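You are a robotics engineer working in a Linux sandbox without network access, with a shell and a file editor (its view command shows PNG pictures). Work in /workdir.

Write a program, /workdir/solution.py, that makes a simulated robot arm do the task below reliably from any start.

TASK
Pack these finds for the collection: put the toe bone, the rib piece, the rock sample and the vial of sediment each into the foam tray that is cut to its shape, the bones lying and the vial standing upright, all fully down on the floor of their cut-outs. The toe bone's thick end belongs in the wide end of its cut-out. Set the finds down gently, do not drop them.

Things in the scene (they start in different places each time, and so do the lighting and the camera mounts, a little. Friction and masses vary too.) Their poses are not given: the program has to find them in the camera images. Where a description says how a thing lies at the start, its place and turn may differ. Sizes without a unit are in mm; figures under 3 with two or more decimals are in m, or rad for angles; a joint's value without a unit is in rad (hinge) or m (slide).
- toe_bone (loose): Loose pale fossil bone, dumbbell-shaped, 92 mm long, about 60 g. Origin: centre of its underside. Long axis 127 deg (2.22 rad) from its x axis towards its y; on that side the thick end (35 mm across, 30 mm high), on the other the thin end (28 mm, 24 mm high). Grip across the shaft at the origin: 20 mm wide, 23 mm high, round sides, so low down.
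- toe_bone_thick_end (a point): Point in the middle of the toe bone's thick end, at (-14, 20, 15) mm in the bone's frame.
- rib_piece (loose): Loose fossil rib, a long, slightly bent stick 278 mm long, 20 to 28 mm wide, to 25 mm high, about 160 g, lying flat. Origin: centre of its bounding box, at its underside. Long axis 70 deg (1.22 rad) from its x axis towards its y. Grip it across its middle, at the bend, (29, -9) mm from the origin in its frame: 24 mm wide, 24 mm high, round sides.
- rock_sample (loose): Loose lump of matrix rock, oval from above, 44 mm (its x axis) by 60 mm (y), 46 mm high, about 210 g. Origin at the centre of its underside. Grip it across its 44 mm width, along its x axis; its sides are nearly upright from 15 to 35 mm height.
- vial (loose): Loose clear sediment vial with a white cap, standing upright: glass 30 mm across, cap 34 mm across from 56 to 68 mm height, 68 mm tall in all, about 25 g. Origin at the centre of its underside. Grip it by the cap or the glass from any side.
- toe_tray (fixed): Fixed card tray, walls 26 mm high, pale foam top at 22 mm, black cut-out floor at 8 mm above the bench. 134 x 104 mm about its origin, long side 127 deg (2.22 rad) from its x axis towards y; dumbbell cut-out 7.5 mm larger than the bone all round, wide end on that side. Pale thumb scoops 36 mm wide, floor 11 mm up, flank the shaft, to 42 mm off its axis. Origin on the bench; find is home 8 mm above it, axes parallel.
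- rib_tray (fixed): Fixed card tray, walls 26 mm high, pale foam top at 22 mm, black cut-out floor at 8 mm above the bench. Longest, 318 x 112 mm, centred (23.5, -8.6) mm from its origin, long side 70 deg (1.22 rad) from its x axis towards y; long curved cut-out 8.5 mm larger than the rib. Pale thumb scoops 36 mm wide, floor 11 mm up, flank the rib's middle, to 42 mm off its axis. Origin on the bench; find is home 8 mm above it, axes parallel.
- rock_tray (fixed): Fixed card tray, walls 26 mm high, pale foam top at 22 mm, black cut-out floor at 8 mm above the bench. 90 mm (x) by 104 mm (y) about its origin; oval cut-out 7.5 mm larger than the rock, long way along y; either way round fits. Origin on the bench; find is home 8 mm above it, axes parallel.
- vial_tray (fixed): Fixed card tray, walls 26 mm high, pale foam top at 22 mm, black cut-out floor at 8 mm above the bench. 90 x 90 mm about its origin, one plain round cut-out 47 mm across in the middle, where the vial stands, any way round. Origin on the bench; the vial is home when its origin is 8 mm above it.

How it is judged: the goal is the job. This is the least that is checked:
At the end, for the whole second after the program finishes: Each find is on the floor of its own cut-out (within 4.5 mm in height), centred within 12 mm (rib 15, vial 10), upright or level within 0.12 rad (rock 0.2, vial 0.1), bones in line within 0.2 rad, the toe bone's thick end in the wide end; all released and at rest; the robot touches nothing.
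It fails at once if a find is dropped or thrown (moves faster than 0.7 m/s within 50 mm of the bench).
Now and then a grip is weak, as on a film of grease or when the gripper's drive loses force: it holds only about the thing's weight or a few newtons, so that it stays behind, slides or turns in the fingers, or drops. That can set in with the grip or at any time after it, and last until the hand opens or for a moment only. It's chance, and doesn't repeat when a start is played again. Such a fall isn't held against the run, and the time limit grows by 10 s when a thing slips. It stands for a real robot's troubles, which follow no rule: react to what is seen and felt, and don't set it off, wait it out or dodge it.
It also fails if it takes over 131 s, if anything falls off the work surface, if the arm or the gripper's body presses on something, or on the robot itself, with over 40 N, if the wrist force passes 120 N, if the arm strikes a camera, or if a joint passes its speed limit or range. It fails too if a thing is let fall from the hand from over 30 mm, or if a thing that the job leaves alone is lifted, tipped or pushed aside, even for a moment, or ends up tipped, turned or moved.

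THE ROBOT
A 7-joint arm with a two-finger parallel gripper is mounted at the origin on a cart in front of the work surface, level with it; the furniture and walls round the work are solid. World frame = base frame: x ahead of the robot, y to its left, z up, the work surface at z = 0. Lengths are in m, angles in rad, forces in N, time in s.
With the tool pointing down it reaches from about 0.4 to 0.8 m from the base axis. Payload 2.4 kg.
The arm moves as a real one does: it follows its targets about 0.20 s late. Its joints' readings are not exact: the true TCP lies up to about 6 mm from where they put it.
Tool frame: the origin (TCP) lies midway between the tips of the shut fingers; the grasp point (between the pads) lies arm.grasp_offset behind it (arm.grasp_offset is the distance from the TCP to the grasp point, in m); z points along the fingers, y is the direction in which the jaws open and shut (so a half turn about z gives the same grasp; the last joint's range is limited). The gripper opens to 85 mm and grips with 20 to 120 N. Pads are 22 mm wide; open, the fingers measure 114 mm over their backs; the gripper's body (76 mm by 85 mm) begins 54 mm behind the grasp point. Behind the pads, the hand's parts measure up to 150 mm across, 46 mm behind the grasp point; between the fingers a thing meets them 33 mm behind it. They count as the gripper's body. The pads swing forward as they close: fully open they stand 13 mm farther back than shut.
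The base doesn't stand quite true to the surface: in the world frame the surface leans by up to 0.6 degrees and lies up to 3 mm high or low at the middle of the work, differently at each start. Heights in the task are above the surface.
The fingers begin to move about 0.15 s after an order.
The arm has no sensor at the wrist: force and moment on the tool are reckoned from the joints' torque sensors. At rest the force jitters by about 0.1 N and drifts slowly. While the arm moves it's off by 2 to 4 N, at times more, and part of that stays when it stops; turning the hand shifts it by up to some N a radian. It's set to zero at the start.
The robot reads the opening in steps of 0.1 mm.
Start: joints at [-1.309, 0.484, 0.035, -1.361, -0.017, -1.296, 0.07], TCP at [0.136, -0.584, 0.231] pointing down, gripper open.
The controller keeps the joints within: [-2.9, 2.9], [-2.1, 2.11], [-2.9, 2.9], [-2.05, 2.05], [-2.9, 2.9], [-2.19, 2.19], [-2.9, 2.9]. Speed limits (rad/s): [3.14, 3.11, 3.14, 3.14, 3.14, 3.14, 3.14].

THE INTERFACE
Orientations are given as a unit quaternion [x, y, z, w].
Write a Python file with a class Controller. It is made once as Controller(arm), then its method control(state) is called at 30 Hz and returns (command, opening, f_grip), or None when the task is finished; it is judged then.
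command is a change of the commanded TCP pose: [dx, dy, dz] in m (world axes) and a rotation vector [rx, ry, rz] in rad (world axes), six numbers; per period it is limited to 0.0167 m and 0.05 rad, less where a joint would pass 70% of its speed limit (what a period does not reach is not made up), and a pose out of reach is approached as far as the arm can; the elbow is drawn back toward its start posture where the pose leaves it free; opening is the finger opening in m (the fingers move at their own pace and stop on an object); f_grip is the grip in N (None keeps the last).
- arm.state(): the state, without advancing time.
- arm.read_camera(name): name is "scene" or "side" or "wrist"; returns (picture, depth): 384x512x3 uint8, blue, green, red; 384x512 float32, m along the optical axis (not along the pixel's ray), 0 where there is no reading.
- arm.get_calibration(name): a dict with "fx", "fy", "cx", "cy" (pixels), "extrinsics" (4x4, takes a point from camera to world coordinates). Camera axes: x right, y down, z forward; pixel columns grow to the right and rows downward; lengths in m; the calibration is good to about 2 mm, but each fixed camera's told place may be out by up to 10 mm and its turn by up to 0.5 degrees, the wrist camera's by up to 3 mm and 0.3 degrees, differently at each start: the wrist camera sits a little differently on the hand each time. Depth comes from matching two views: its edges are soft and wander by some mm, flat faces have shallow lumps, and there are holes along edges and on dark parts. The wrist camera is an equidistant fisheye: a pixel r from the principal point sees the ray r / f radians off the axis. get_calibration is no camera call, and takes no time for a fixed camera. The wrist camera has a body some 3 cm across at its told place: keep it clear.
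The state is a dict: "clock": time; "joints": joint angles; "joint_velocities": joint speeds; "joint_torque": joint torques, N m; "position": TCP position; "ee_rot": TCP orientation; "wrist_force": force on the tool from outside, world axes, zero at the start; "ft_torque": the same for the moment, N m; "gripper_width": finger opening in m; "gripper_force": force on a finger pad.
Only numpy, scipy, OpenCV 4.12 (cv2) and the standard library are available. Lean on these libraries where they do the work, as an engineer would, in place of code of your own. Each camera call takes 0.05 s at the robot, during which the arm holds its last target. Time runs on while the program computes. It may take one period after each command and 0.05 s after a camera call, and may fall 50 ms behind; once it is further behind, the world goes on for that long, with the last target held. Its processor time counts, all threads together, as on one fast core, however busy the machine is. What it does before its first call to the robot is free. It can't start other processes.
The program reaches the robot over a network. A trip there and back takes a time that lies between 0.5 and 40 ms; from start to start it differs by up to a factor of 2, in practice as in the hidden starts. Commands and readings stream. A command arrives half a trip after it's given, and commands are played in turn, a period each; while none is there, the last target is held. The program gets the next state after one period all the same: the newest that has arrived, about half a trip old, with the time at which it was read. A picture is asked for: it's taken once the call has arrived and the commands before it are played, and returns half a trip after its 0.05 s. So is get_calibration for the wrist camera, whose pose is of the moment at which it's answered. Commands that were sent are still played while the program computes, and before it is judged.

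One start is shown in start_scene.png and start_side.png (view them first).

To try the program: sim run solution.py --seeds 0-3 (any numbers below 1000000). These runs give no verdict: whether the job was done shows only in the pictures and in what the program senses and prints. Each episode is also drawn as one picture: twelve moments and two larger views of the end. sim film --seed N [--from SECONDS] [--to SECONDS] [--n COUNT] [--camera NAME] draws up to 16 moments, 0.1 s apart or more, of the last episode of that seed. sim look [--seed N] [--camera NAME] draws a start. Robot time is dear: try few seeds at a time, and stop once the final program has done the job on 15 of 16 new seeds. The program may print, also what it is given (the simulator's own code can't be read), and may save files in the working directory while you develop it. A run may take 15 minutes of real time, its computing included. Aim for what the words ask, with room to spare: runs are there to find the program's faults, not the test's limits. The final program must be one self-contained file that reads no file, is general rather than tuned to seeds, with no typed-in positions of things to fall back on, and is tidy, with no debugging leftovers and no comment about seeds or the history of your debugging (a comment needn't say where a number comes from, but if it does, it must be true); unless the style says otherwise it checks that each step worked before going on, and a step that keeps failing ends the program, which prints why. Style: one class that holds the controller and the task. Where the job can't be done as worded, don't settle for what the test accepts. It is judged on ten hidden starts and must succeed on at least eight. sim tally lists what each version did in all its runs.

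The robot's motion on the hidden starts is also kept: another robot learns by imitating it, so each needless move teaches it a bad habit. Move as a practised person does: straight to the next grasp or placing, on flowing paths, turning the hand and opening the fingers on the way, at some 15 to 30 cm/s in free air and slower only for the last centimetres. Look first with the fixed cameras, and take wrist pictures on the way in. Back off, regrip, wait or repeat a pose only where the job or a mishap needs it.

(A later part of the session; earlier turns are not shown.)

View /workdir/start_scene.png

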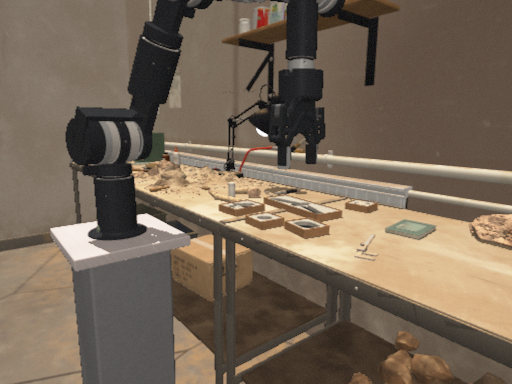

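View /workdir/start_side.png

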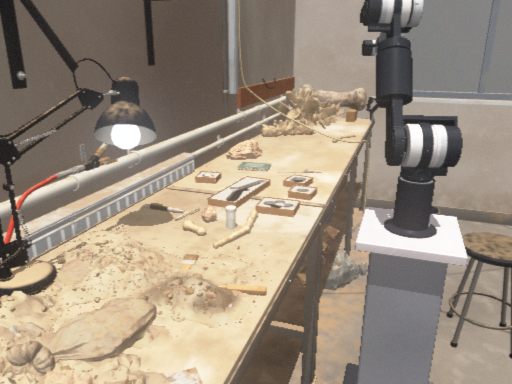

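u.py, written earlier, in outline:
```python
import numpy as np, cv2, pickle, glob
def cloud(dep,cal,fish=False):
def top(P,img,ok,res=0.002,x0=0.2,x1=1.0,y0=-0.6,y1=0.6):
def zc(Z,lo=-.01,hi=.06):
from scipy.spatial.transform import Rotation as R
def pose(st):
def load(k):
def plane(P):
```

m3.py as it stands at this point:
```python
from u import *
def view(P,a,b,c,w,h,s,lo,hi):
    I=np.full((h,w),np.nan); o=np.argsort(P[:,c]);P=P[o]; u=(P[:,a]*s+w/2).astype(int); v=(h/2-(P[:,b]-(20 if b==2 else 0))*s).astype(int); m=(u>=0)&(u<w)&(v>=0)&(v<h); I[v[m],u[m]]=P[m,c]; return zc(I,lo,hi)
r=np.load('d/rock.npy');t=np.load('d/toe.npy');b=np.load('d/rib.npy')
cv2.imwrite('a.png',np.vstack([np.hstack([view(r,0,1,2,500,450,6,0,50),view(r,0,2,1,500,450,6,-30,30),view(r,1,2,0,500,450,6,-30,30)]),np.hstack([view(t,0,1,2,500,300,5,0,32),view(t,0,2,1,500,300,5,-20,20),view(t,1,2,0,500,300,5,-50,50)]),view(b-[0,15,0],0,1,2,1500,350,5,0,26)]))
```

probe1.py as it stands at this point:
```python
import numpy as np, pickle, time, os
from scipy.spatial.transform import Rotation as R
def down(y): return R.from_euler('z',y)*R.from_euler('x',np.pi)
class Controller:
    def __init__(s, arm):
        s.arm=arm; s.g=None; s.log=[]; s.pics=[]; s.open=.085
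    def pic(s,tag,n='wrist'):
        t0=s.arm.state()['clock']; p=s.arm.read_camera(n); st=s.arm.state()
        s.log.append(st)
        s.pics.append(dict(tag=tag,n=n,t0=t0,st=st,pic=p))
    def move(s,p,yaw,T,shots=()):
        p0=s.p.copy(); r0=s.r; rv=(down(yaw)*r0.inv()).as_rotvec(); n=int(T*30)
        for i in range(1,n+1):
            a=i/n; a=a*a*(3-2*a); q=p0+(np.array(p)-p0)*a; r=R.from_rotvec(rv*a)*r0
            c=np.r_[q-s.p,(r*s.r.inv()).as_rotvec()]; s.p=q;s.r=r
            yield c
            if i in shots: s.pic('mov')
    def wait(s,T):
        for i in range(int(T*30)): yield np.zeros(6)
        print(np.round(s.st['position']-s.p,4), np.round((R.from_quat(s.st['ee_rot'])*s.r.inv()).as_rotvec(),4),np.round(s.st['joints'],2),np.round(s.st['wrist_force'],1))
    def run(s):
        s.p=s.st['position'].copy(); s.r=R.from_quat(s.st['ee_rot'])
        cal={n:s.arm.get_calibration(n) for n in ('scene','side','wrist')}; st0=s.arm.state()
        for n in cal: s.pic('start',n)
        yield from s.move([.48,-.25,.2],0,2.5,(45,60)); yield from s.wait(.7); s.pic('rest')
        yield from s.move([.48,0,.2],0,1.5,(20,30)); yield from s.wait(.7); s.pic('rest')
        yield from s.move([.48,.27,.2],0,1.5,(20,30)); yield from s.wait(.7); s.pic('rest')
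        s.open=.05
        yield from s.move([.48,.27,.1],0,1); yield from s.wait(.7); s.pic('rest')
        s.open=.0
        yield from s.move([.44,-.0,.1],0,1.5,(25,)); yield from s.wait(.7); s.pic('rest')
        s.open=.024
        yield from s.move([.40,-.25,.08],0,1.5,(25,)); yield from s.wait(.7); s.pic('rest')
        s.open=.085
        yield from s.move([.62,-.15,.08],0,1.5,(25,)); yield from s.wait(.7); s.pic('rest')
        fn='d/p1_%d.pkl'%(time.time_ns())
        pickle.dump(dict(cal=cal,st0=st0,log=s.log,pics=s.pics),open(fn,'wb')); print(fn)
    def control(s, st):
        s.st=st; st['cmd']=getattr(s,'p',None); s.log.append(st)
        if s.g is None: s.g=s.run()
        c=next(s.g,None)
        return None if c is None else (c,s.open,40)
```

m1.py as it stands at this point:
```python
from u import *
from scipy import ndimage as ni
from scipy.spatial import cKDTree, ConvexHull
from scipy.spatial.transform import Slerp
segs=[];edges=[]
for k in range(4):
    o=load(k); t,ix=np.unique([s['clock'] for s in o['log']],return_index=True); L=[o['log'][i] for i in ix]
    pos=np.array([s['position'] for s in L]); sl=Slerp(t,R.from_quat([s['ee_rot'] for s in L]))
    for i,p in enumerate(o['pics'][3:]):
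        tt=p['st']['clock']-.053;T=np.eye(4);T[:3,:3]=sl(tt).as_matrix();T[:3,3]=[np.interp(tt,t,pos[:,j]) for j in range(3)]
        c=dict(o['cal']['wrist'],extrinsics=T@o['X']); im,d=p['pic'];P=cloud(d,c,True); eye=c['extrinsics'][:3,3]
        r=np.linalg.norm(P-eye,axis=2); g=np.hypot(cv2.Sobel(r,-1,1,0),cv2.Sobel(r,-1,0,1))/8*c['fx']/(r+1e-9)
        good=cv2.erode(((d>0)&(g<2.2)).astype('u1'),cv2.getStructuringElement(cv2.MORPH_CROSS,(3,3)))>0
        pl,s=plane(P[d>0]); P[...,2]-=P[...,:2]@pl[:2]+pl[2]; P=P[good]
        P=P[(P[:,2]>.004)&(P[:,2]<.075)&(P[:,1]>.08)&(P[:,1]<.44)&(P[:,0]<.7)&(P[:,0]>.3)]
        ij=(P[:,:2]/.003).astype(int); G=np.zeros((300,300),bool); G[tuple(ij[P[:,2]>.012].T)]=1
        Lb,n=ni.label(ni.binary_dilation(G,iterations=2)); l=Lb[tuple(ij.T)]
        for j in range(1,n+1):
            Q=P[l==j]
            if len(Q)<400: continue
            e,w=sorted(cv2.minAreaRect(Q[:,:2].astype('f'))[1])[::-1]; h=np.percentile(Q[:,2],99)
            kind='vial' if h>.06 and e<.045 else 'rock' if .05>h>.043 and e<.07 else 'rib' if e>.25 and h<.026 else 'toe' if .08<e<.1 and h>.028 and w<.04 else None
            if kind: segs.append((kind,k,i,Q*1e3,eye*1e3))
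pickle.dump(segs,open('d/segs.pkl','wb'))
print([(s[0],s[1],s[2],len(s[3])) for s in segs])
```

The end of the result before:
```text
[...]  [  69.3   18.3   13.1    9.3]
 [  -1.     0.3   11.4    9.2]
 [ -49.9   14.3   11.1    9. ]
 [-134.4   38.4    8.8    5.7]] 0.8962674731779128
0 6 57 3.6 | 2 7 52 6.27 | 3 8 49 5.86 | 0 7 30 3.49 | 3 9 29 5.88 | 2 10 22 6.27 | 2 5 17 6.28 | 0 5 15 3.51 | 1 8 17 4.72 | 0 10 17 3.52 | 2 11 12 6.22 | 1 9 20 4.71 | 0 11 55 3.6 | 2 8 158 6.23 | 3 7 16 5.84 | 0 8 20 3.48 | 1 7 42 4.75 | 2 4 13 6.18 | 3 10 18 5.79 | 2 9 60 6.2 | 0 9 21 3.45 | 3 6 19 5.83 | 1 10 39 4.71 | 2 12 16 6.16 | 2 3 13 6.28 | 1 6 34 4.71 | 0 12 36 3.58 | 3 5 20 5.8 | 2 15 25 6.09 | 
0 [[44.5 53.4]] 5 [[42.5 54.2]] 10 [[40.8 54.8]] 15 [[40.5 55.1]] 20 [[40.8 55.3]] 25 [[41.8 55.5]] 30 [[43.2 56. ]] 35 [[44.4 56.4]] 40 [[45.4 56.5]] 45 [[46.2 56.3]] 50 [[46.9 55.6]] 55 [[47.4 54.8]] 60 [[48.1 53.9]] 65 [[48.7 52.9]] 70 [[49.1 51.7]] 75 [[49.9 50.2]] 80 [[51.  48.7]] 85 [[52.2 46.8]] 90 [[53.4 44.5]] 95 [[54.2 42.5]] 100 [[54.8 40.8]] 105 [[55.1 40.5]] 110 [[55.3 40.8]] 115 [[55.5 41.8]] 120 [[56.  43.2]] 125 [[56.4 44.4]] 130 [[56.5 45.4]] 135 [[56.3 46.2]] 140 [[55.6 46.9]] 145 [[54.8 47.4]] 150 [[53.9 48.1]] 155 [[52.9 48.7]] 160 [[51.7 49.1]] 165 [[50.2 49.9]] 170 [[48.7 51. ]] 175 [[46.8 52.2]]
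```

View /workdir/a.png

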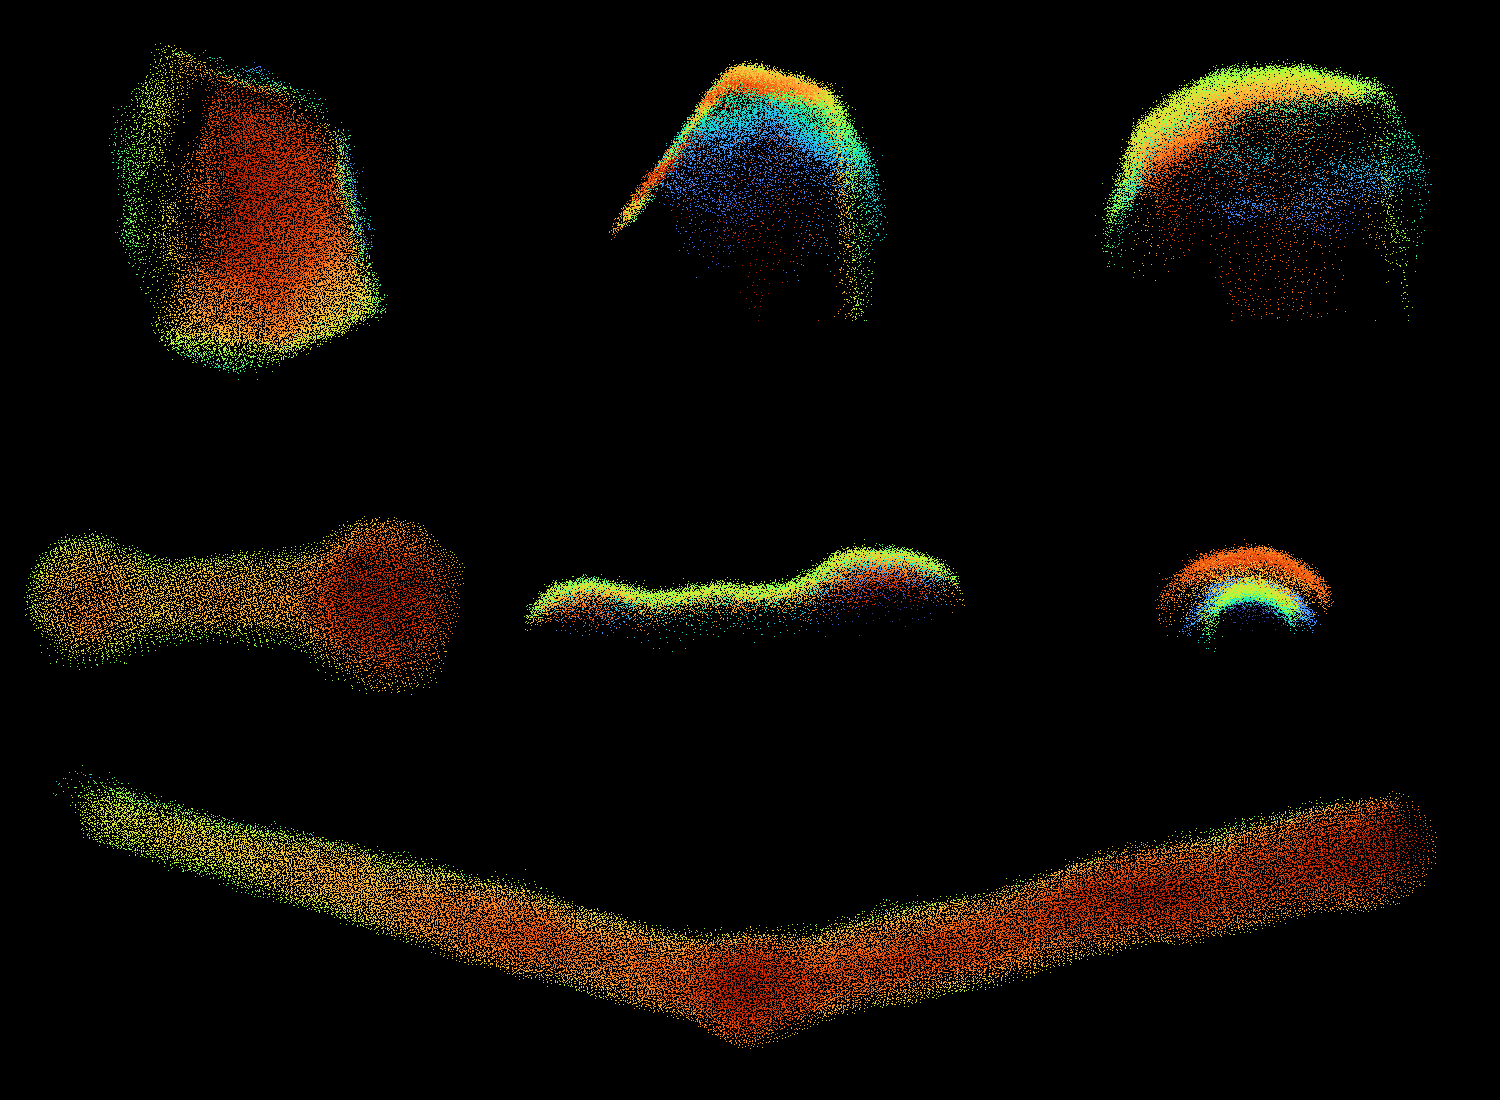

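```bash
cd /workdir; python3 - <<'E'
s=open('probe1.py').read()
a=s.index("        yield from s.move([.48,-.25"); b=s.index("        fn='d/p1")
s=s[:a]+'''        yield from s.move([.46,-.18,.08],0,2.5); yield from s.wait(.5); s.pic('rest')
        for a in (-.9,-1.57,-2.3,-3.14,-3.9,-4.6):
            yaw=(a+np.pi)%np.pi-np.pi/2 if a>-3.2 else a+1.5*np.pi
            c=np.array([.555,.185])+.19*np.array([np.cos(a),np.sin(a)])-.04*np.array([np.cos(yaw),np.sin(yaw)])
            yield from s.move([*c,.09],yaw,2.6 if a==-3.9 else 1.2); yield from s.wait(.5); s.pic('rest')
        yield from s.move([.45,0,.09],1.6,2); yield from s.move([.43,-.1,.07],2.6,1.5); yield from s.wait(.5); s.pic('rest')
        for y in (2.75,2.91,3.05):
            yield from s.move([.43,-.1,.07],y,.6); yield from s.wait(.8); s.pic('rest')
        yield from s.move([.43,-.1,.07],2.3,1); yield from s.wait(.8)
'''+s[b:]
open('probe2.py','w').write(s)
E
sim run probe2.py --seeds 0,2
```

```text
seed 0: ran (27.13 s)
  peaks (forces smoothed over 0.04 s; joint_speed as a share of its limit): {'wrist_N': 0.83, 'joint_speed': 0.48}
  printed:
    [-0.0002 -0.0009  0.0006] [-0.0006 -0.0009 -0.0006] [-0.47  0.41  0.21 -1.9  -0.11 -0.84 -0.2 ] [-4.8 -2.6 -0.7]
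    [-0.0002 -0.0009  0.0007] [-0.     -0.0012 -0.0007] [-0.12  0.66  0.3  -1.45 -0.21 -1.06 -0.45] [-7.2 -5.9 -1.7]
    [ 0.0003 -0.0004  0.0003] [ 0.     -0.0008  0.0005] [ 0.06  0.47 -0.   -1.78  0.   -0.89  0.06] [-6.5 -1.5 -0.9]
    [ 0.0003 -0.0005  0.0004] [-0.0005 -0.0009  0.0004] [ 0.49  0.33 -0.27 -2.03  0.12 -0.79  0.88] [-4.2 -0.8  0.3]
    [ 0.0001 -0.0009  0.0004] [-0.0006 -0.0002  0.0002] [ 0.94  0.41 -0.38 -1.94  0.2  -0.82  2.03] [ 0.9 -0.1 -0.2]
    [ 0.0002 -0.0005  0.0004] [ 0.0004 -0.0009 -0.0005] [ 0.64  0.39  0.08 -1.9  -0.04 -0.85 -0.07] [-7.6 -7.2 -0.3]
    [-0.0005 -0.0003  0.0004] [ 0.     -0.0007  0.0005] [ 0.72  0.66 -0.03 -1.46  0.02 -1.02  0.57] [-7.6 -4.2 -0.2]
    [ 0.0002 -0.0002  0.0006] [ 0.0005  0.0004 -0.0001] [-0.2   0.36  0.05 -2.02 -0.03 -0.77 -2.73] [ 1.6 -7.9 -1.2]
    [ 0.     -0.0003  0.0003] [ 0.0004  0.0008 -0.    ] [-0.23  0.35  0.09 -2.03 -0.05 -0.76 -2.86] [ 2.9 -8.  -0.9]
    [0.0098 0.0015 0.0017] [-0.0053  0.0088 -0.0048] [-0.4   0.34  0.31 -2.05 -0.15 -0.78 -2.9 ] [ 2.6 -6.2 -0.7]
    [0.0264 0.0042 0.0029] [-0.0152  0.0209 -0.0135] [-0.57  0.35  0.55 -2.05 -0.27 -0.83 -2.9 ] [ 1.7 -7.1 -0.9]
    [0.0263 0.0041 0.0028] [ 0.0032  0.0259 -0.013 ] [-0.32  0.38  0.23 -1.97 -0.12 -0.83 -2.31] [-0.2 -9.2 -0.7]
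    d/p1_1799216408801567266.pkl
seed 2: ran (27.12 s)
  peaks (forces smoothed over 0.04 s; joint_speed as a share of its limit): {'wrist_N': 0.83, 'joint_speed': 0.48}
  printed:
    [-0.0003 -0.0005  0.0003] [-0.0006 -0.0001 -0.0006] [-0.47  0.41  0.21 -1.9  -0.11 -0.84 -0.2 ] [-0. -0. -1.]
    [-0.0003 -0.0006  0.0004] [-0.0006 -0.0006 -0.0007] [-0.12  0.66  0.3  -1.45 -0.21 -1.06 -0.45] [ 0.5  1.  -0.5]
    [ 0.0002 -0.     -0.0001] [-0.      0.      0.0005] [ 0.06  0.47 -0.   -1.78  0.   -0.89  0.06] [-0.4  0.4 -0.6]
    [ 0.0002 -0.0002  0.0001] [ 0.     -0.0002  0.0004] [ 0.49  0.33 -0.27 -2.03  0.12 -0.79  0.88] [ 0.8 -0.9 -0.7]
    [-0.     -0.0005  0.0001] [ 0.0002 -0.0001  0.0002] [ 0.94  0.41 -0.38 -1.94  0.2  -0.82  2.03] [ 0.4 -2.  -1.4]
    [ 0.0001 -0.0002  0.0001] [-0.0002 -0.0004 -0.0005] [ 0.64  0.4   0.08 -1.89 -0.04 -0.85 -0.07] [-2.1 -0.1  0.2]
    [-0.0006 -0.      0.0001] [-0.0001  0.0002  0.0004] [ 0.72  0.66 -0.03 -1.46  0.02 -1.02  0.57] [-1.5  1.8 -0.1]
    [0.0002 0.0003 0.0002] [ 0.0002 -0.0003  0.0003] [-0.19  0.36  0.05 -2.02 -0.03 -0.76 -2.73] [-1.9  0.7 -0.7]
    [-0.0001 -0.      0.    ] [ 0.0001  0.0001 -0.    ] [-0.23  0.35  0.09 -2.03 -0.04 -0.76 -2.86] [-2.5 -0.7 -1.9]
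    [0.0099 0.0019 0.0014] [-0.0055  0.0082 -0.0049] [-0.4   0.34  0.31 -2.05 -0.15 -0.78 -2.9 ] [-1.4 -2.2 -0.2]
    [0.0265 0.0046 0.0026] [-0.0155  0.0202 -0.0136] [-0.57  0.35  0.54 -2.05 -0.27 -0.83 -2.9 ] [-3.5 -1.   1.4]
    [0.0264 0.0045 0.0026] [ 0.0026  0.0256 -0.0131] [-0.32  0.38  0.23 -1.97 -0.12 -0.83 -2.31] [-2.3 -0.3 -1.3]
    d/p1_1799216410809453749.pkl
seed 0 drawn, picture: /workdir/pics/film_10_0.png
seed 2 drawn, picture: /workdir/pics/film_10_2.png
2 run
```

```bash
cd /workdir; mv d/p1_1799216408801567266.pkl d/s4.pkl; mv d/p1_1799216410809453749.pkl d/s5.pkl
cat > k.py <<'E'
from u import *
from scipy.optimize import least_squares
np.set_printoptions(precision=4,suppress=True,linewidth=150)
L=[s for k in (0,4) for s in load(k)['log'][::8]]
def fk(q,p):
    ax=['z','y','z','y','z','y','z']; sg=[1,1,1,-1,1,-1,1]
    off=[[0,0,p[0]],[p[1],p[8],0],[0,0,p[2]],[p[3],p[9],0],[p[4],0,p[5]],[p[10],0,0],[p[6],0,p[7]]]
    M=np.eye(3);x=np.zeros(3)
    for a,s,o,t in zip(ax,sg,off,q): x=x+M@o; M=M@R.from_euler(a,s*t).as_matrix()
    return x,M
r=least_squares(lambda p:np.concatenate([fk(s['joints'],p)[0]-s['position'] for s in L]),[.3,0,.4,0,0,.4,0,.3,0,0,0]); print(r.x,np.std(r.fun))
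print(fk(L[50]['joints'],r.x)[1],pose(L[50]))
p=r.x
for z in (0,.015,.03,.06,.1,.15,.2):
    s=least_squares(lambda a:fk([0,a[0],0,-2.05,0,-(np.pi-2.05-a[0]),0],p)[0][2]-z,[.4]); a=s.x; print(z,fk([0,a[0],0,-2.05,0,-(np.pi-2.05-a[0]),0],p)[0])
E
python3 k.py; sed -i 's/for k in range(4)/for k in range(6)/' m1.py; python3 m1.py >/dev/null; python3 m2.py; python3 m3.py
```

View /workdir/a.png

```text
[ 0.0556  0.0114  0.4414  0.0042  0.0273  0.4125  0.0216  0.0993  0.0818 -0.1159 -0.0294] 0.0022923123167601592
[[-1.      0.0023  0.0018]
 [ 0.0023  1.     -0.0006]
 [-0.0018 -0.0006 -1.    ]] [[ 1.     -0.0017  0.0018  0.4076]
 [-0.0017 -1.     -0.0006 -0.2001]
 [ 0.0018  0.0006 -1.      0.0844]
 [ 0.      0.      0.      1.    ]]
0 [ 0.4371 -0.034  -0.    ]
0.015 [ 0.4354 -0.034   0.015 ]
0.03 [ 0.4331 -0.034   0.03  ]
0.06 [ 0.4271 -0.034   0.06  ]
0.1 [ 0.4156 -0.034   0.1   ]
0.15 [ 0.3953 -0.034   0.15  ]
0.2 [ 0.3674 -0.034   0.2   ]
toe 20 [[ 27.4  -0.4  10.7  18.8]
 [-31.9  -0.2   8.6  14.9]
 [ 22.    0.   16.7  12.4]
 [ 11.3   0.6  12.1  10.5]
 [-29.8   0.   13.4   7.4]] 0.8449842866927625
rib 26 [[   0.2    2.1    9.5   14.9]
 [ 128.7   30.3   11.9   11.7]
 [  69.7   18.4   12.8    9.6]
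 [  -0.8    0.3   11.3    9.3]
 [ -48.7   13.9   10.9    9.3]
 [-134.5   38.4    9.3    5.2]] 0.8888661575508647
0 6 56 3.6 | 2 7 53 0.0 | 3 8 42 5.9 | 0 7 29 3.59 | 3 9 28 5.85 | 2 10 20 6.28 | 2 5 16 0.03 | 0 5 16 3.66 | 1 8 20 4.67 | 0 10 19 3.53 | 2 11 13 6.22 | 1 9 17 4.74 | 4 2 11 3.62 | 5 3 22 6.28 | 0 11 64 3.54 | 2 8 157 0.01 | 4 1 22 3.58 | 3 7 14 5.86 | 5 2 11 6.22 | 0 8 19 3.58 | 1 7 34 4.76 | 4 3 31 3.55 | 2 4 12 0.03 | 3 10 20 5.9 | 2 9 61 6.25 | 0 9 22 3.51 | 5 4 29 6.26 | 5 1 27 0.0 | 3 6 15 5.81 | 1 10 21 4.72 | 2 12 13 0.02 | 2 3 13 0.13 | 1 6 23 4.7 | 0 12 25 3.55 | 3 5 20 5.93 | 5 5 27 6.25 | 5 10 16 6.24 | 5 8 24 6.26 | 5 9 19 6.25 | 4 9 28 3.48 | 4 8 24 3.57 | 2 15 45 0.17 | 
0 [[45.3 53.3]] 5 [[43.5 54. ]] 10 [[42.2 54.5]] 15 [[42.2 54.8]] 20 [[42.9 55.2]] 25 [[44.2 55.8]] 30 [[45.2 56.3]] 35 [[46.2 56.6]] 40 [[47.  56.6]] 45 [[47.6 56.5]] 50 [[47.9 56.1]] 55 [[48.2 55.5]] 60 [[48.6 54.6]] 65 [[48.9 53.6]] 70 [[49.4 52.2]] 75 [[50.4 50.7]] 80 [[51.5 49.1]] 85 [[52.6 47.3]] 90 [[53.3 45.3]] 95 [[54.  43.5]] 100 [[54.5 42.2]] 105 [[54.8 42.2]] 110 [[55.2 42.9]] 115 [[55.8 44.2]] 120 [[56.3 45.2]] 125 [[56.6 46.2]] 130 [[56.6 47. ]] 135 [[56.5 47.6]] 140 [[56.1 47.9]] 145 [[55.5 48.2]] 150 [[54.6 48.6]] 155 [[53.6 48.9]] 160 [[52.2 49.4]] 165 [[50.7 50.4]] 170 [[49.1 51.5]] 175 [[47.3 52.6]]
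```

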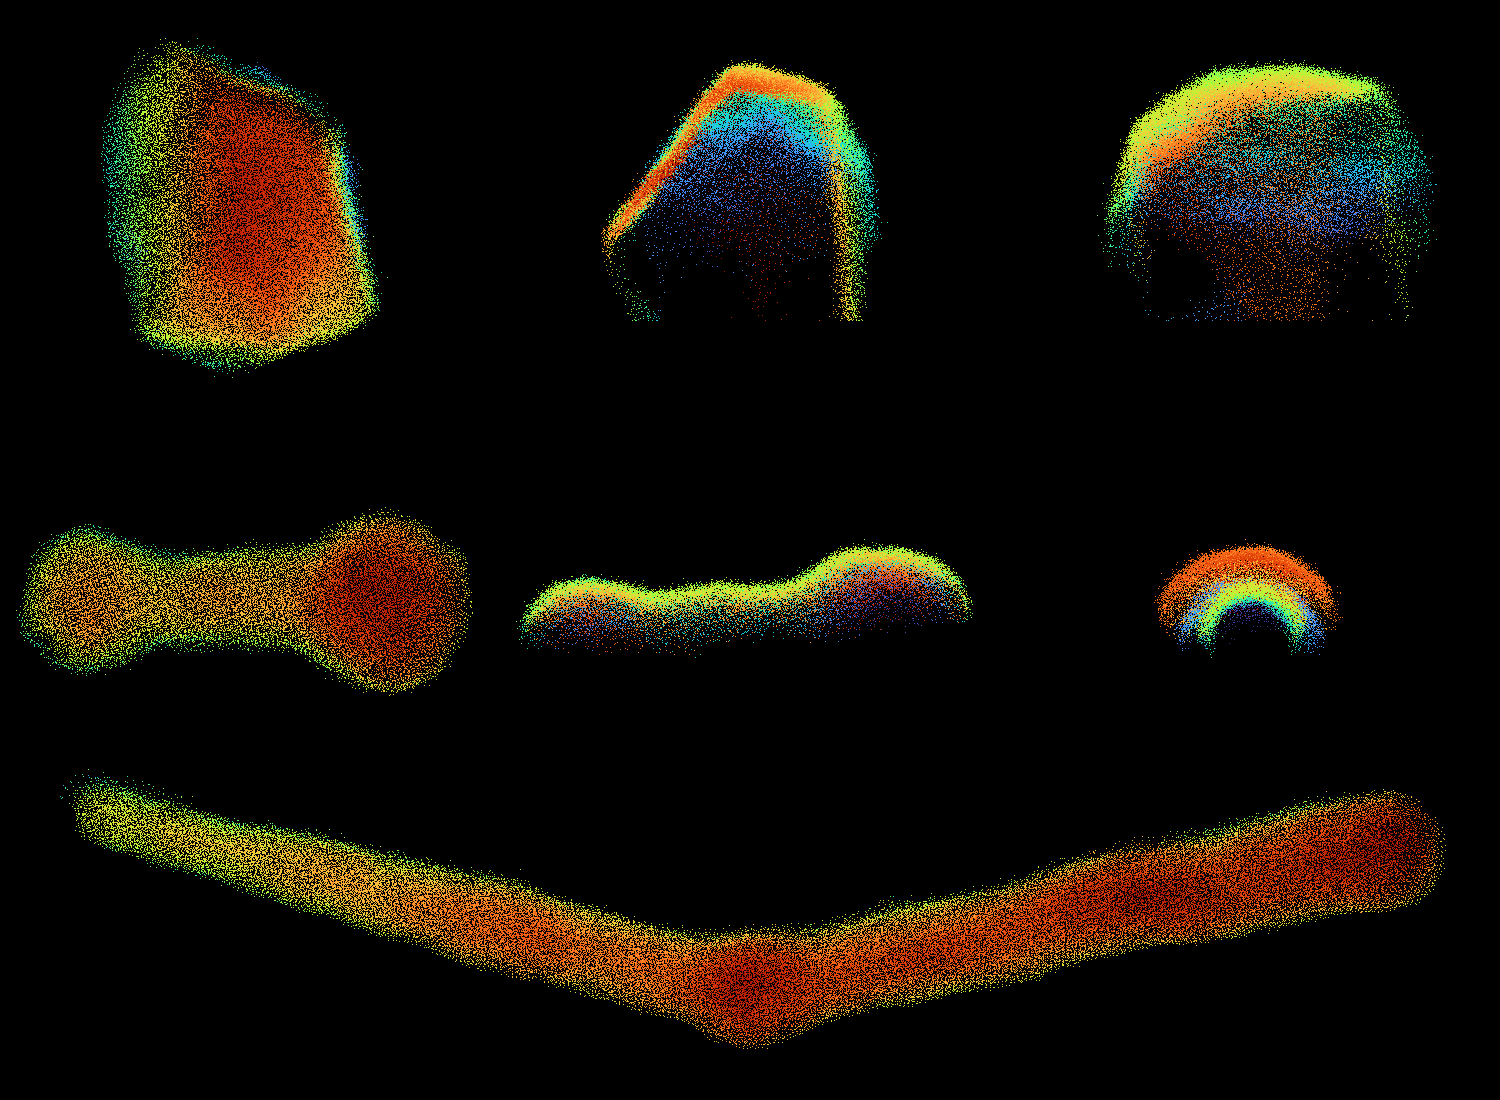

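```bash
cd /workdir; cat > k.py <<'E'
from u import *
np.set_printoptions(precision=4,suppress=True,linewidth=150)
L=[s for k in (0,4) for s in load(k)['log'][::4]]
def frames(q):
    M=np.eye(3);o=[M]
    for a,s,t in zip('zyzyzyz',[1,1,1,-1,1,-1,1],q): M=M@R.from_euler(a,s*t).as_matrix(); o.append(M)
    return o
print(max(R.from_matrix(frames(s['joints'])[-1]@np.diag([-1,-1,1])@pose(s)[:3,:3].T).magnitude() for s in L))
A=np.vstack([np.hstack(frames(s['joints'])) for s in L]); b=np.concatenate([s['position'] for s in L])
x=np.linalg.lstsq(A,b,rcond=1e-7)[0]; print(x.reshape(-1,3),np.std(A@x-b))
E
python3 k.py
cat > m4.py <<'E'
from u import *
from scipy.optimize import least_squares
from scipy import ndimage as ni
SZ=dict(toe=(134,104),rib=(318,112),rock=(104,90),vial=(90,90)); out={k:[] for k in SZ}
def loc(Q,p):
    c,s=np.cos(p[2]),np.sin(p[2]); return (Q-p[:2])@np.array([[c,-s],[s,c]])
for k in range(6):
  o=load(k)
  for p in o['pics']:
    if p['tag']!='rest': continue
    c=dict(o['cal']['wrist'],extrinsics=pose(p['st'])@o['X']); im,d=p['pic']; d=np.where(d>0,d,cv2.medianBlur(d,5)); P=cloud(d,c,True); eye=c['extrinsics'][:3,3]*1e3
    pl,s=plane(P[d>0]); P[...,2]-=P[...,:2]@pl[:2]+pl[2]; P*=1e3; H=P[...,2]
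    hi=(H>15)&(d>0); lo=(H<=15)&(d>0); Lb,n=ni.label(hi&(H<32))
    for j in range(1,n+1):
        m=Lb==j
        if m.sum()<2000 or (m&(H>21.5)).sum()<500: continue
        (cx,cy),(w,h),a=cv2.minAreaRect(P[m&(H>21.5)][:,:2].astype('f'))
        if w<h: w,h,a=h,w,a+90
        kind=[q for q in SZ if abs(SZ[q][0]+2-w)<6 and abs(SZ[q][1]+2-h)<6]
        if not kind or np.hypot(cx-eye[0],cy-eye[1])>.7*eye[2]: continue
        kind=kind[0]; E=[]
        for ax in (0,1):
            for sh in (1,-1):
                e=m&np.roll(lo,sh,ax); A=P[e];B=np.roll(P,sh,ax)[e]; E.append(A+(B-A)*((15-A[:,2])/(B[:,2]-A[:,2]))[:,None])
        E=np.vstack(E); U=E+(eye-E)*(9/(eye[2]-15)); U2=E+(eye-E)*(7/(eye[2]-15))
        box=lambda q:(abs(q)-np.array(SZ[kind])/2).max(1)
        x0=np.array([cx,cy,np.radians(a)]); ou=box(loc(E[:,:2],x0))>-4
        r=least_squares(lambda x:np.minimum(box(loc(E[ou,:2],x)),box(loc(U[ou,:2],x))),x0,loss='cauchy'); x=r.x
        inn=box(loc(E[:,:2],x))<-4; q=loc(E[inn,:2],x)
        if len(q)<50: continue
        if kind=='rib' and q[abs(q[:,0])>100,1].mean()<0 or kind=='toe' and np.ptp(q[q[:,0]>24,1])<np.ptp(q[q[:,0]<-24,1]): x[2]+=np.pi
        # occluding edge if the height falls away from the camera
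        Q=P[(H>20)&m][:,:2]; from scipy.spatial import cKDTree; tr=cKDTree(Q); a,b=E[inn,:2],U2[inn,:2]
        pick=tr.query(a,30)[0].mean(1)<tr.query(b,30)[0].mean(1)
        out[kind].append(loc(np.where(pick[:,None],a,b),x)); print(k,kind,np.round(x[:2],1),round(x[2]%6.283,3),'r %.0f'%np.hypot(*x[:2]),round(r.fun.mean(),2),round(r.fun.std(),2))
pickle.dump({k:np.vstack(v) for k,v in out.items()},open('d/cuts.pkl','wb'))
E
python3 m4.py | sort
cat > m5.py <<'E'
from u import *
C=pickle.load(open('d/cuts.pkl','rb')); I=np.zeros((1200,1700,3),np.uint8); I[::50]=50;I[:,::50]=50
def dr(P,o,col,s=5):
    I[(o[1]-P[:,1]*s).astype(int),(o[0]+P[:,0]*s).astype(int)]=col; cv2.drawMarker(I,o,(0,0,255))
def loc(Q,p):
    c,s=np.cos(p[2]),np.sin(p[2]); return (Q[:,:2]-p[:2])@np.array([[c,-s],[s,c]])
dr(np.load('d/rib.npy')+[1.5,-5.3,0],(850,300),(0,255,0));dr(C['rib'],(850,300),255)
dr(np.load('d/toe.npy'),(350,850),(0,255,0));dr(C['toe'],(350,850),255)
r=loc(np.load('d/rock.npy'),np.array([0,0,np.radians(103)])); c=(r.max(0)+r.min(0))/2; print(c); dr(r-c,(900,850),(0,255,0));dr(C['rock'],(900,850),255);dr(C['vial'],(1400,850),255)
cv2.imwrite('a.png',I)
E
python3 m5.py
```

View /workdir/a.png

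```text
0.0006093339102690911
[[ 0.     -0.      0.1338]
 [ 0.      0.0382  0.1338]
 [-0.      0.0382  0.2199]
 [-0.     -0.0322  0.2199]
 [ 0.     -0.0322  0.2033]
 [-0.     -0.0232  0.2033]
 [ 0.     -0.0231  0.1572]
 [ 0.      0.      0.1572]] 1.9713747811166287e-16
0 rib [ 665.6 -167.8] 1.543 r 686 -0.2 0.66
0 rib [ 667.1 -168.1] 1.542 r 688 -0.16 0.49
0 rock [ 522.6 -218.5] 1.355 r 566 -0.07 0.7
0 rock [ 523.  -217.5] 1.357 r 566 -0.38 0.62
0 toe [449.9 -51.1] 6.245 r 453 -0.32 0.54
0 toe [450.6 -49.8] 6.238 r 453 -0.09 0.76
0 vial [ 380.9 -326.2] 0.226 r 501 -0.03 0.76
0 vial [ 381. -327.] 0.216 r 502 -0.0 0.42
1 rib [ 647.6 -202. ] 1.531 r 678 0.34 0.6
1 rib [ 648.8 -200.8] 1.53 r 679 0.35 0.56
1 rock [ 391.1 -250.6] 1.671 r 465 0.13 0.53
1 rock [ 428.7 -377.4] 1.519 r 571 0.18 0.6
1 rock [ 429.2 -378.1] 1.514 r 572 0.27 0.51
1 toe [ 368.8 -252.3] 0.102 r 447 0.04 0.71
1 vial [482.5   3.8] 1.679 r 483 -0.05 0.47
1 vial [483.1   3.1] 1.679 r 483 -0.04 0.4
2 rib [ 627.7 -156.2] 1.417 r 647 0.34 0.56
2 rib [ 628.8 -153.3] 1.417 r 647 0.62 0.68
2 rib [ 629.4 -152.6] 1.415 r 648 2.46 15.77
2 rock [ 447.1 -180.6] 1.788 r 482 0.2 0.69
2 rock [ 448.4 -177.7] 1.799 r 482 0.25 0.49
2 rock [ 449.3 -177.9] 1.799 r 483 0.25 0.34
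2 toe [ 430.8 -408.4] 6.251 r 594 0.22 0.58
2 vial [424.3 -52.3] 2.974 r 427 0.23 0.53
2 vial [424.7 -52.6] 1.408 r 428 0.38 0.47
2 vial [425.5 -49.1] 2.983 r 428 0.42 0.6
3 rib [ 661.2 -141.1] 1.671 r 676 2.19 14.21
3 rib [ 661.8 -143.1] 1.673 r 677 0.29 0.51
3 rock [ 440.9 -181.2] 1.324 r 477 0.04 0.73
3 rock [ 442.1 -178.5] 1.331 r 477 -0.06 0.56
3 rock [ 442.6 -179. ] 1.324 r 477 0.28 0.36
3 toe [440.6 -25.8] 0.058 r 441 0.09 0.49
3 toe [441.3 -26.4] 0.057 r 442 -0.02 0.39
3 vial [ 438.  -336.2] 1.633 r 552 0.06 0.57
3 vial [ 439.  -336.9] 1.632 r 553 0.19 0.4
4 rock [ 523.1 -218.8] 1.354 r 567 -0.22 0.36
4 toe [450.5 -50.6] 6.243 r 453 0.19 0.54
4 toe [451.  -51.4] 3.1 r 454 -0.03 0.4
4 toe [454.9 -52.2] 6.241 r 458 0.02 0.39
4 toe [455.2 -51.4] 3.102 r 458 0.09 0.34
4 toe [455.2 -51.9] 6.243 r 458 0.04 0.43
4 toe [455.3 -51.2] 6.244 r 458 0.09 0.41
5 rock [ 448.1 -178.7] 1.798 r 482 0.28 0.38
5 rock [ 454.3 -180.7] 1.797 r 489 0.28 0.4
5 rock [ 454.4 -180.2] 1.792 r 489 0.39 0.5
5 rock [ 454.4 -180.5] 1.799 r 489 0.34 0.48
5 vial [ 452.7 -174.2] 1.795 r 485 -0.34 2.27
5 vial [425.6 -51.7] 1.408 r 429 0.39 0.45
5 vial [431.6 -52.7] 2.979 r 435 0.3 0.38
5 vial [431.7 -51.2] 2.98 r 435 0.27 0.36
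5 vial [431.8 -52. ] 2.981 r 435 0.28 0.37
5 vial [431.9 -51.5] 2.985 r 435 0.32 0.4
[4.6359931  1.70381825]
```

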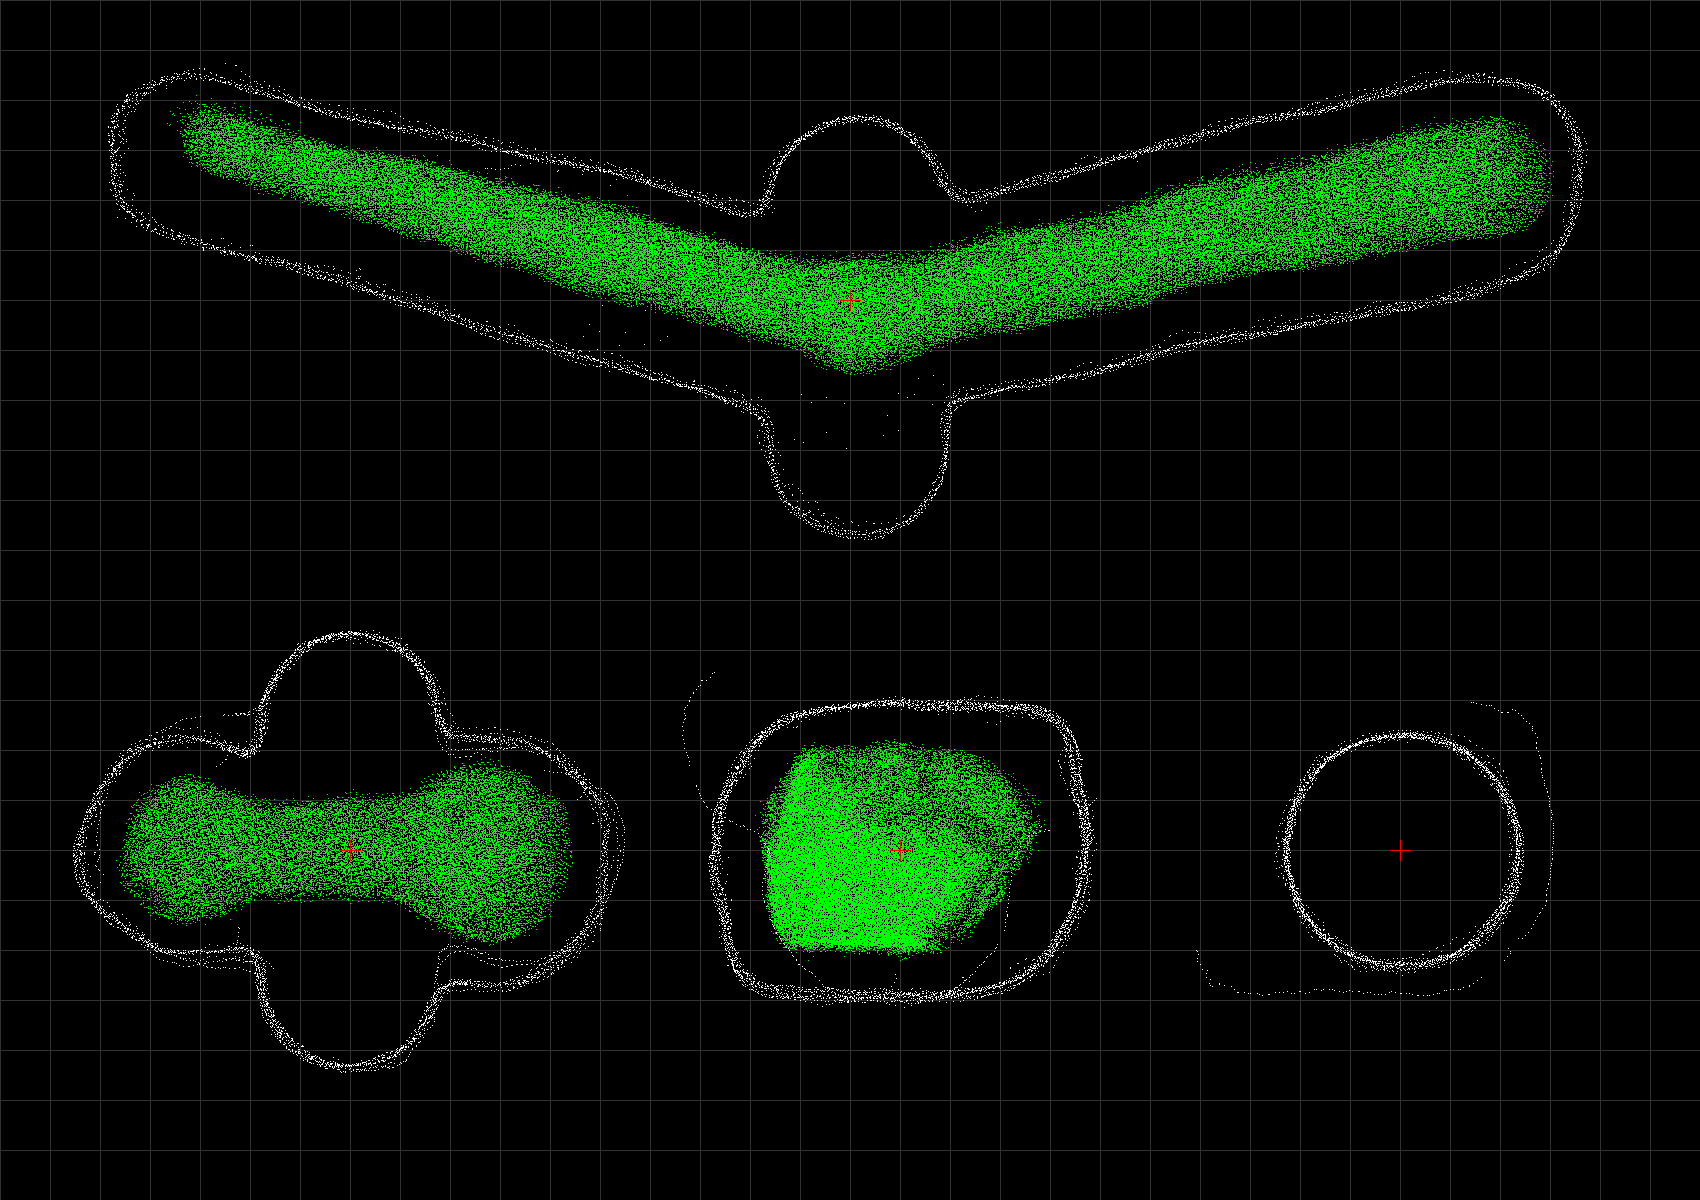

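```bash
cd /workdir; cat > m6.py <<'E'
from u import *
from scipy.optimize import least_squares, minimize
from scipy.cluster.vq import kmeans2
np.set_printoptions(precision=2,suppress=True,linewidth=150); rng=np.random.default_rng(1)
CUT=dict(rib=[(-147.6,32),(-145,39.5),(-138,44.4),(-130,45.4),(-100,37),(-50,26.4),(-22,17.6),(25,20.4),(80,35.4),(122,44.4),(136,42.6),(144.4,37),(146.4,28),(141.6,9.6),(130,2),(60,-11.4),(20,-20.6),(0,-27),(-17,-22.4),(-100,3.4),(-138,13.6),(-146.4,20.6)],
toe=[(-54.4,-1),(-51.6,10),(-44,19),(-33,22.6),(-20,19.6),(19.6,23),(35,21),(48,11),(51.4,2),(49.6,-11),(42,-22),(31,-27.2),(18,-27.2),(-19.6,-20),(-37,-20),(-51,-10.6)])
h=np.array([(37.4,2),(35,19),(32,25.6),(26,28.4),(-4,29.4),(-21,26.8),(-29,21),(-35,10)]); CUT['rock']=np.vstack([h,-h])
def loc(Q,p):
    c,s=np.cos(p[2]),np.sin(p[2]); d=Q-[p[0],p[1],0]; return d@np.array([[c,-s,0],[s,c,0],[0,0,1]])
A={}
for k,p0 in (('rib',[0,6,0]),('toe',[0,0,0]),('rock',[-2.7,4.1,np.radians(103)])):
    P=np.load('d/%s.npy'%k); u,c=np.unique(np.round(P[:,:2]/1.5),axis=0,return_counts=True); F=np.c_[u*1.5,0*c][c>2]; C=np.array(CUT[k],'f')
    f=lambda p:np.array([cv2.pointPolygonTest(C,tuple(map(float,q[:2])),True) for q in loc(F,p0+p*[1,1,.02])])
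    r=minimize(lambda p:np.exp(-f(p)/2.5).sum(),np.zeros(3),method='Nelder-Mead',options=dict(initial_simplex=np.vstack([np.zeros(3),np.eye(3)]),xatol=.02,fatol=1e-3)); p=p0+r.x*[1,1,.02]
    A[k]=loc(P[:,:3],p); print(k,p,p[2],f(r.x).min(),A[k].min(0),A[k].max(0))
    if k=='rock': N=loc(P[:,3:],[0,0,p[2]])
def chain(P,N):
    a,b=N[:-1],N[1:]; d=b-a; w=P[:,None]-a[:,:3]; t=np.clip((w*d[:,:3]).sum(2)/(d[:,:3]**2).sum(1),0,1)
    return (np.linalg.norm(w-t[...,None]*d[:,:3],axis=2)-a[:,3]-t*d[:,3]).min(1)
for k,m0 in (('toe',[26,-2,12,17.5,10,-1,12,11,-18,0,12,9.5,-32,1,10,14]),('rib',[126,24,12,12,68,12,12,10.5,16,-3,11,10,0,-6,11,13,-16,-3,11,9.5,-52,7,11,9.5,-131,30,9,7.5])):
    Q=A[k][rng.choice(len(A[k]),6000)]; m0=np.array(m0,float)
    r=least_squares(lambda m:np.r_[chain(Q,m.reshape(-1,4)),np.repeat((m-m0)*.3,40)],m0,loss='soft_l1'); print(k,np.round(r.x.reshape(-1,4),1).tolist(),np.std(r.fun[:6000]))
P=A['rock']; _,ix=np.unique(np.round(P/1.2),axis=0,return_index=True); P=P[ix];N=N[ix]
best=None
for s in range(4):
    c,l=kmeans2(N,16,minit='++',seed=s); c/=np.linalg.norm(c,axis=1)[:,None]; m0=np.c_[c*20,np.percentile((P-[0,0,22])@c.T,99,axis=0)].ravel()
    def f(m):
        m=m.reshape(-1,4); n=m[:,:3]/np.linalg.norm(m[:,:3],axis=1)[:,None]; return ((P-[0,0,22])@n.T-m[:,3]).max(1)
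    r=least_squares(lambda m:np.r_[f(m),(m-m0)*.3],m0,loss='soft_l1',max_nfev=40)
    if best is None or r.cost<best.cost: best=r
m=best.x.reshape(-1,4); n=m[:,:3]/np.linalg.norm(m[:,:3],axis=1)[:,None]; M=np.c_[np.round(n,2),np.round(m[:,3]+22*n[:,2],1)]; M=M[np.argsort(-M[:,2])]; print(M.tolist(),np.std(best.fun))
g=np.mgrid[-45:45,-45:45,0:50].reshape(3,-1).T; g=g[(g@M[:,:3].T-M[:,3]).max(1)<0]
for z in range(0,46,4): q=g[g[:,2]==z]; w=q[abs(q[:,0])<=11]; print(z,q.min(0),q.max(0),w[:,1].min(),w[:,1].max())
print(g.mean(0))
E
python3 m6.py
cat > v6.py <<'E'
from u import *
for k in range(6):
    o=load(k); p=o['pics'][2]; c=dict(o['cal']['wrist'],extrinsics=o['X']); im,d=p['pic']; P=cloud(d,c,True)*1e3
    n=np.cross(cv2.Sobel(P,-1,0,1,ksize=5),cv2.Sobel(P,-1,1,0,ksize=5)); n/=np.linalg.norm(n,axis=2,keepdims=True)+1e-9
    ok=(cv2.erode((d>0).astype('u1'),np.ones((5,5)))>0)&(abs(P[...,0])<17)&(abs(abs(P[...,1])-45)<10)&(P[...,2]>-57)&(P[...,2]<-15)
    Q=P[ok];n=n[ok]
    print([(round(np.median(Q[m,a]),2),int(m.sum())) for a,m in ((0,n[:,0]>.9),(1,n[:,1]>.9),(1,n[:,1]<-.9),(2,n[:,2]<-.9))])
E
python3 v6.py
```

```text
rib [ 1.99  7.52 -0.  ] -0.0037752666761553745 6.921710811433404 [-140.08  -17.29    4.3 ] [137.07  38.17  26.44]
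toe [0.58 0.68 0.05] 0.04987108675346156 5.192143365050635 [-47.32 -21.03   8.59] [43.79 16.41 32.13]
rock [-2.8   2.71  1.77] 1.7723453286728945 6.829284040161288 [-27.62 -22.93   4.01] [30.07 21.71 47.65]
toe [[25.8, -2.3, 12.1, 18.0], [8.5, -0.4, 10.1, 12.5], [-17.8, 0.3, 12.4, 8.7], [-31.8, 0.8, 9.6, 14.5]] 0.9339215985286946
rib [[126.6, 23.3, 11.7, 11.8], [68.0, 11.3, 12.7, 9.7], [15.9, -2.6, 11.5, 9.4], [-2.2, -5.8, 11.8, 12.6], [-16.6, -3.4, 10.6, 9.5], [-51.5, 6.4, 11.0, 9.3], [-132.4, 29.4, 8.6, 6.0]] 0.8361545893153995
[[0.14, -0.22, 0.96, 45.1], [0.12, 0.25, 0.96, 44.5], [-0.17, -0.25, 0.95, 43.7], [-0.57, -0.16, 0.81, 42.9], [-0.52, 0.36, 0.78, 39.0], [-0.54, -0.38, 0.75, 39.9], [-0.1, 0.69, 0.71, 34.8], [0.29, 0.74, 0.6, 29.2], [0.17, 0.79, 0.58, 26.9], [-0.88, 0.38, 0.3, 30.1], [0.04, -0.99, 0.16, 22.5], [0.81, -0.58, 0.11, 23.5], [-0.98, -0.17, 0.06, 26.4], [0.01, -1.0, 0.02, 19.5], [-0.15, 0.97, -0.22, 15.7], [-0.94, -0.12, -0.31, 16.9]] 1.1058613945528895
0 [-19 -19   0] [44 22  0] -19 17
4 [-20 -19   4] [42 22  4] -19 18
8 [-22 -19   8] [40 22  8] -19 19
12 [-23 -19  12] [37 21 12] -19 20
16 [-24 -19  16] [35 20 16] -19 20
20 [-25 -19  20] [33 20 20] -19 20
24 [-25 -19  24] [30 19 24] -19 18
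28 [-25 -19  28] [28 17 28] -18 15
32 [-24 -18  32] [26 14 32] -17 12
36 [-22 -17  36] [24 10 36] -17 9
40 [-16 -16  40] [22  6 40] -16 6
44 [ -9 -10  44] [15  3 44] -10 3
[ 2.21 -0.1  17.98]
[(np.float64(9.02), 597), (np.float64(-42.0), 467), (np.float64(43.0), 432), (np.float64(-51.53), 22)]
[(np.float64(9.08), 765), (np.float64(-45.17), 567), (np.float64(40.22), 597), (np.float64(-50.42), 60)]
[(np.float64(7.98), 520), (np.float64(-42.82), 496), (np.float64(42.79), 368), (np.float64(-49.45), 55)]
[(np.float64(10.49), 755), (np.float64(-42.9), 483), (np.float64(42.3), 497), (np.float64(-51.29), 73)]
[(np.float64(9.02), 597), (np.float64(-42.0), 467), (np.float64(43.0), 432), (np.float64(-51.53), 22)]
[(np.float64(7.98), 520), (np.float64(-42.82), 496), (np.float64(42.79), 368), (np.float64(-49.45), 55)]
```

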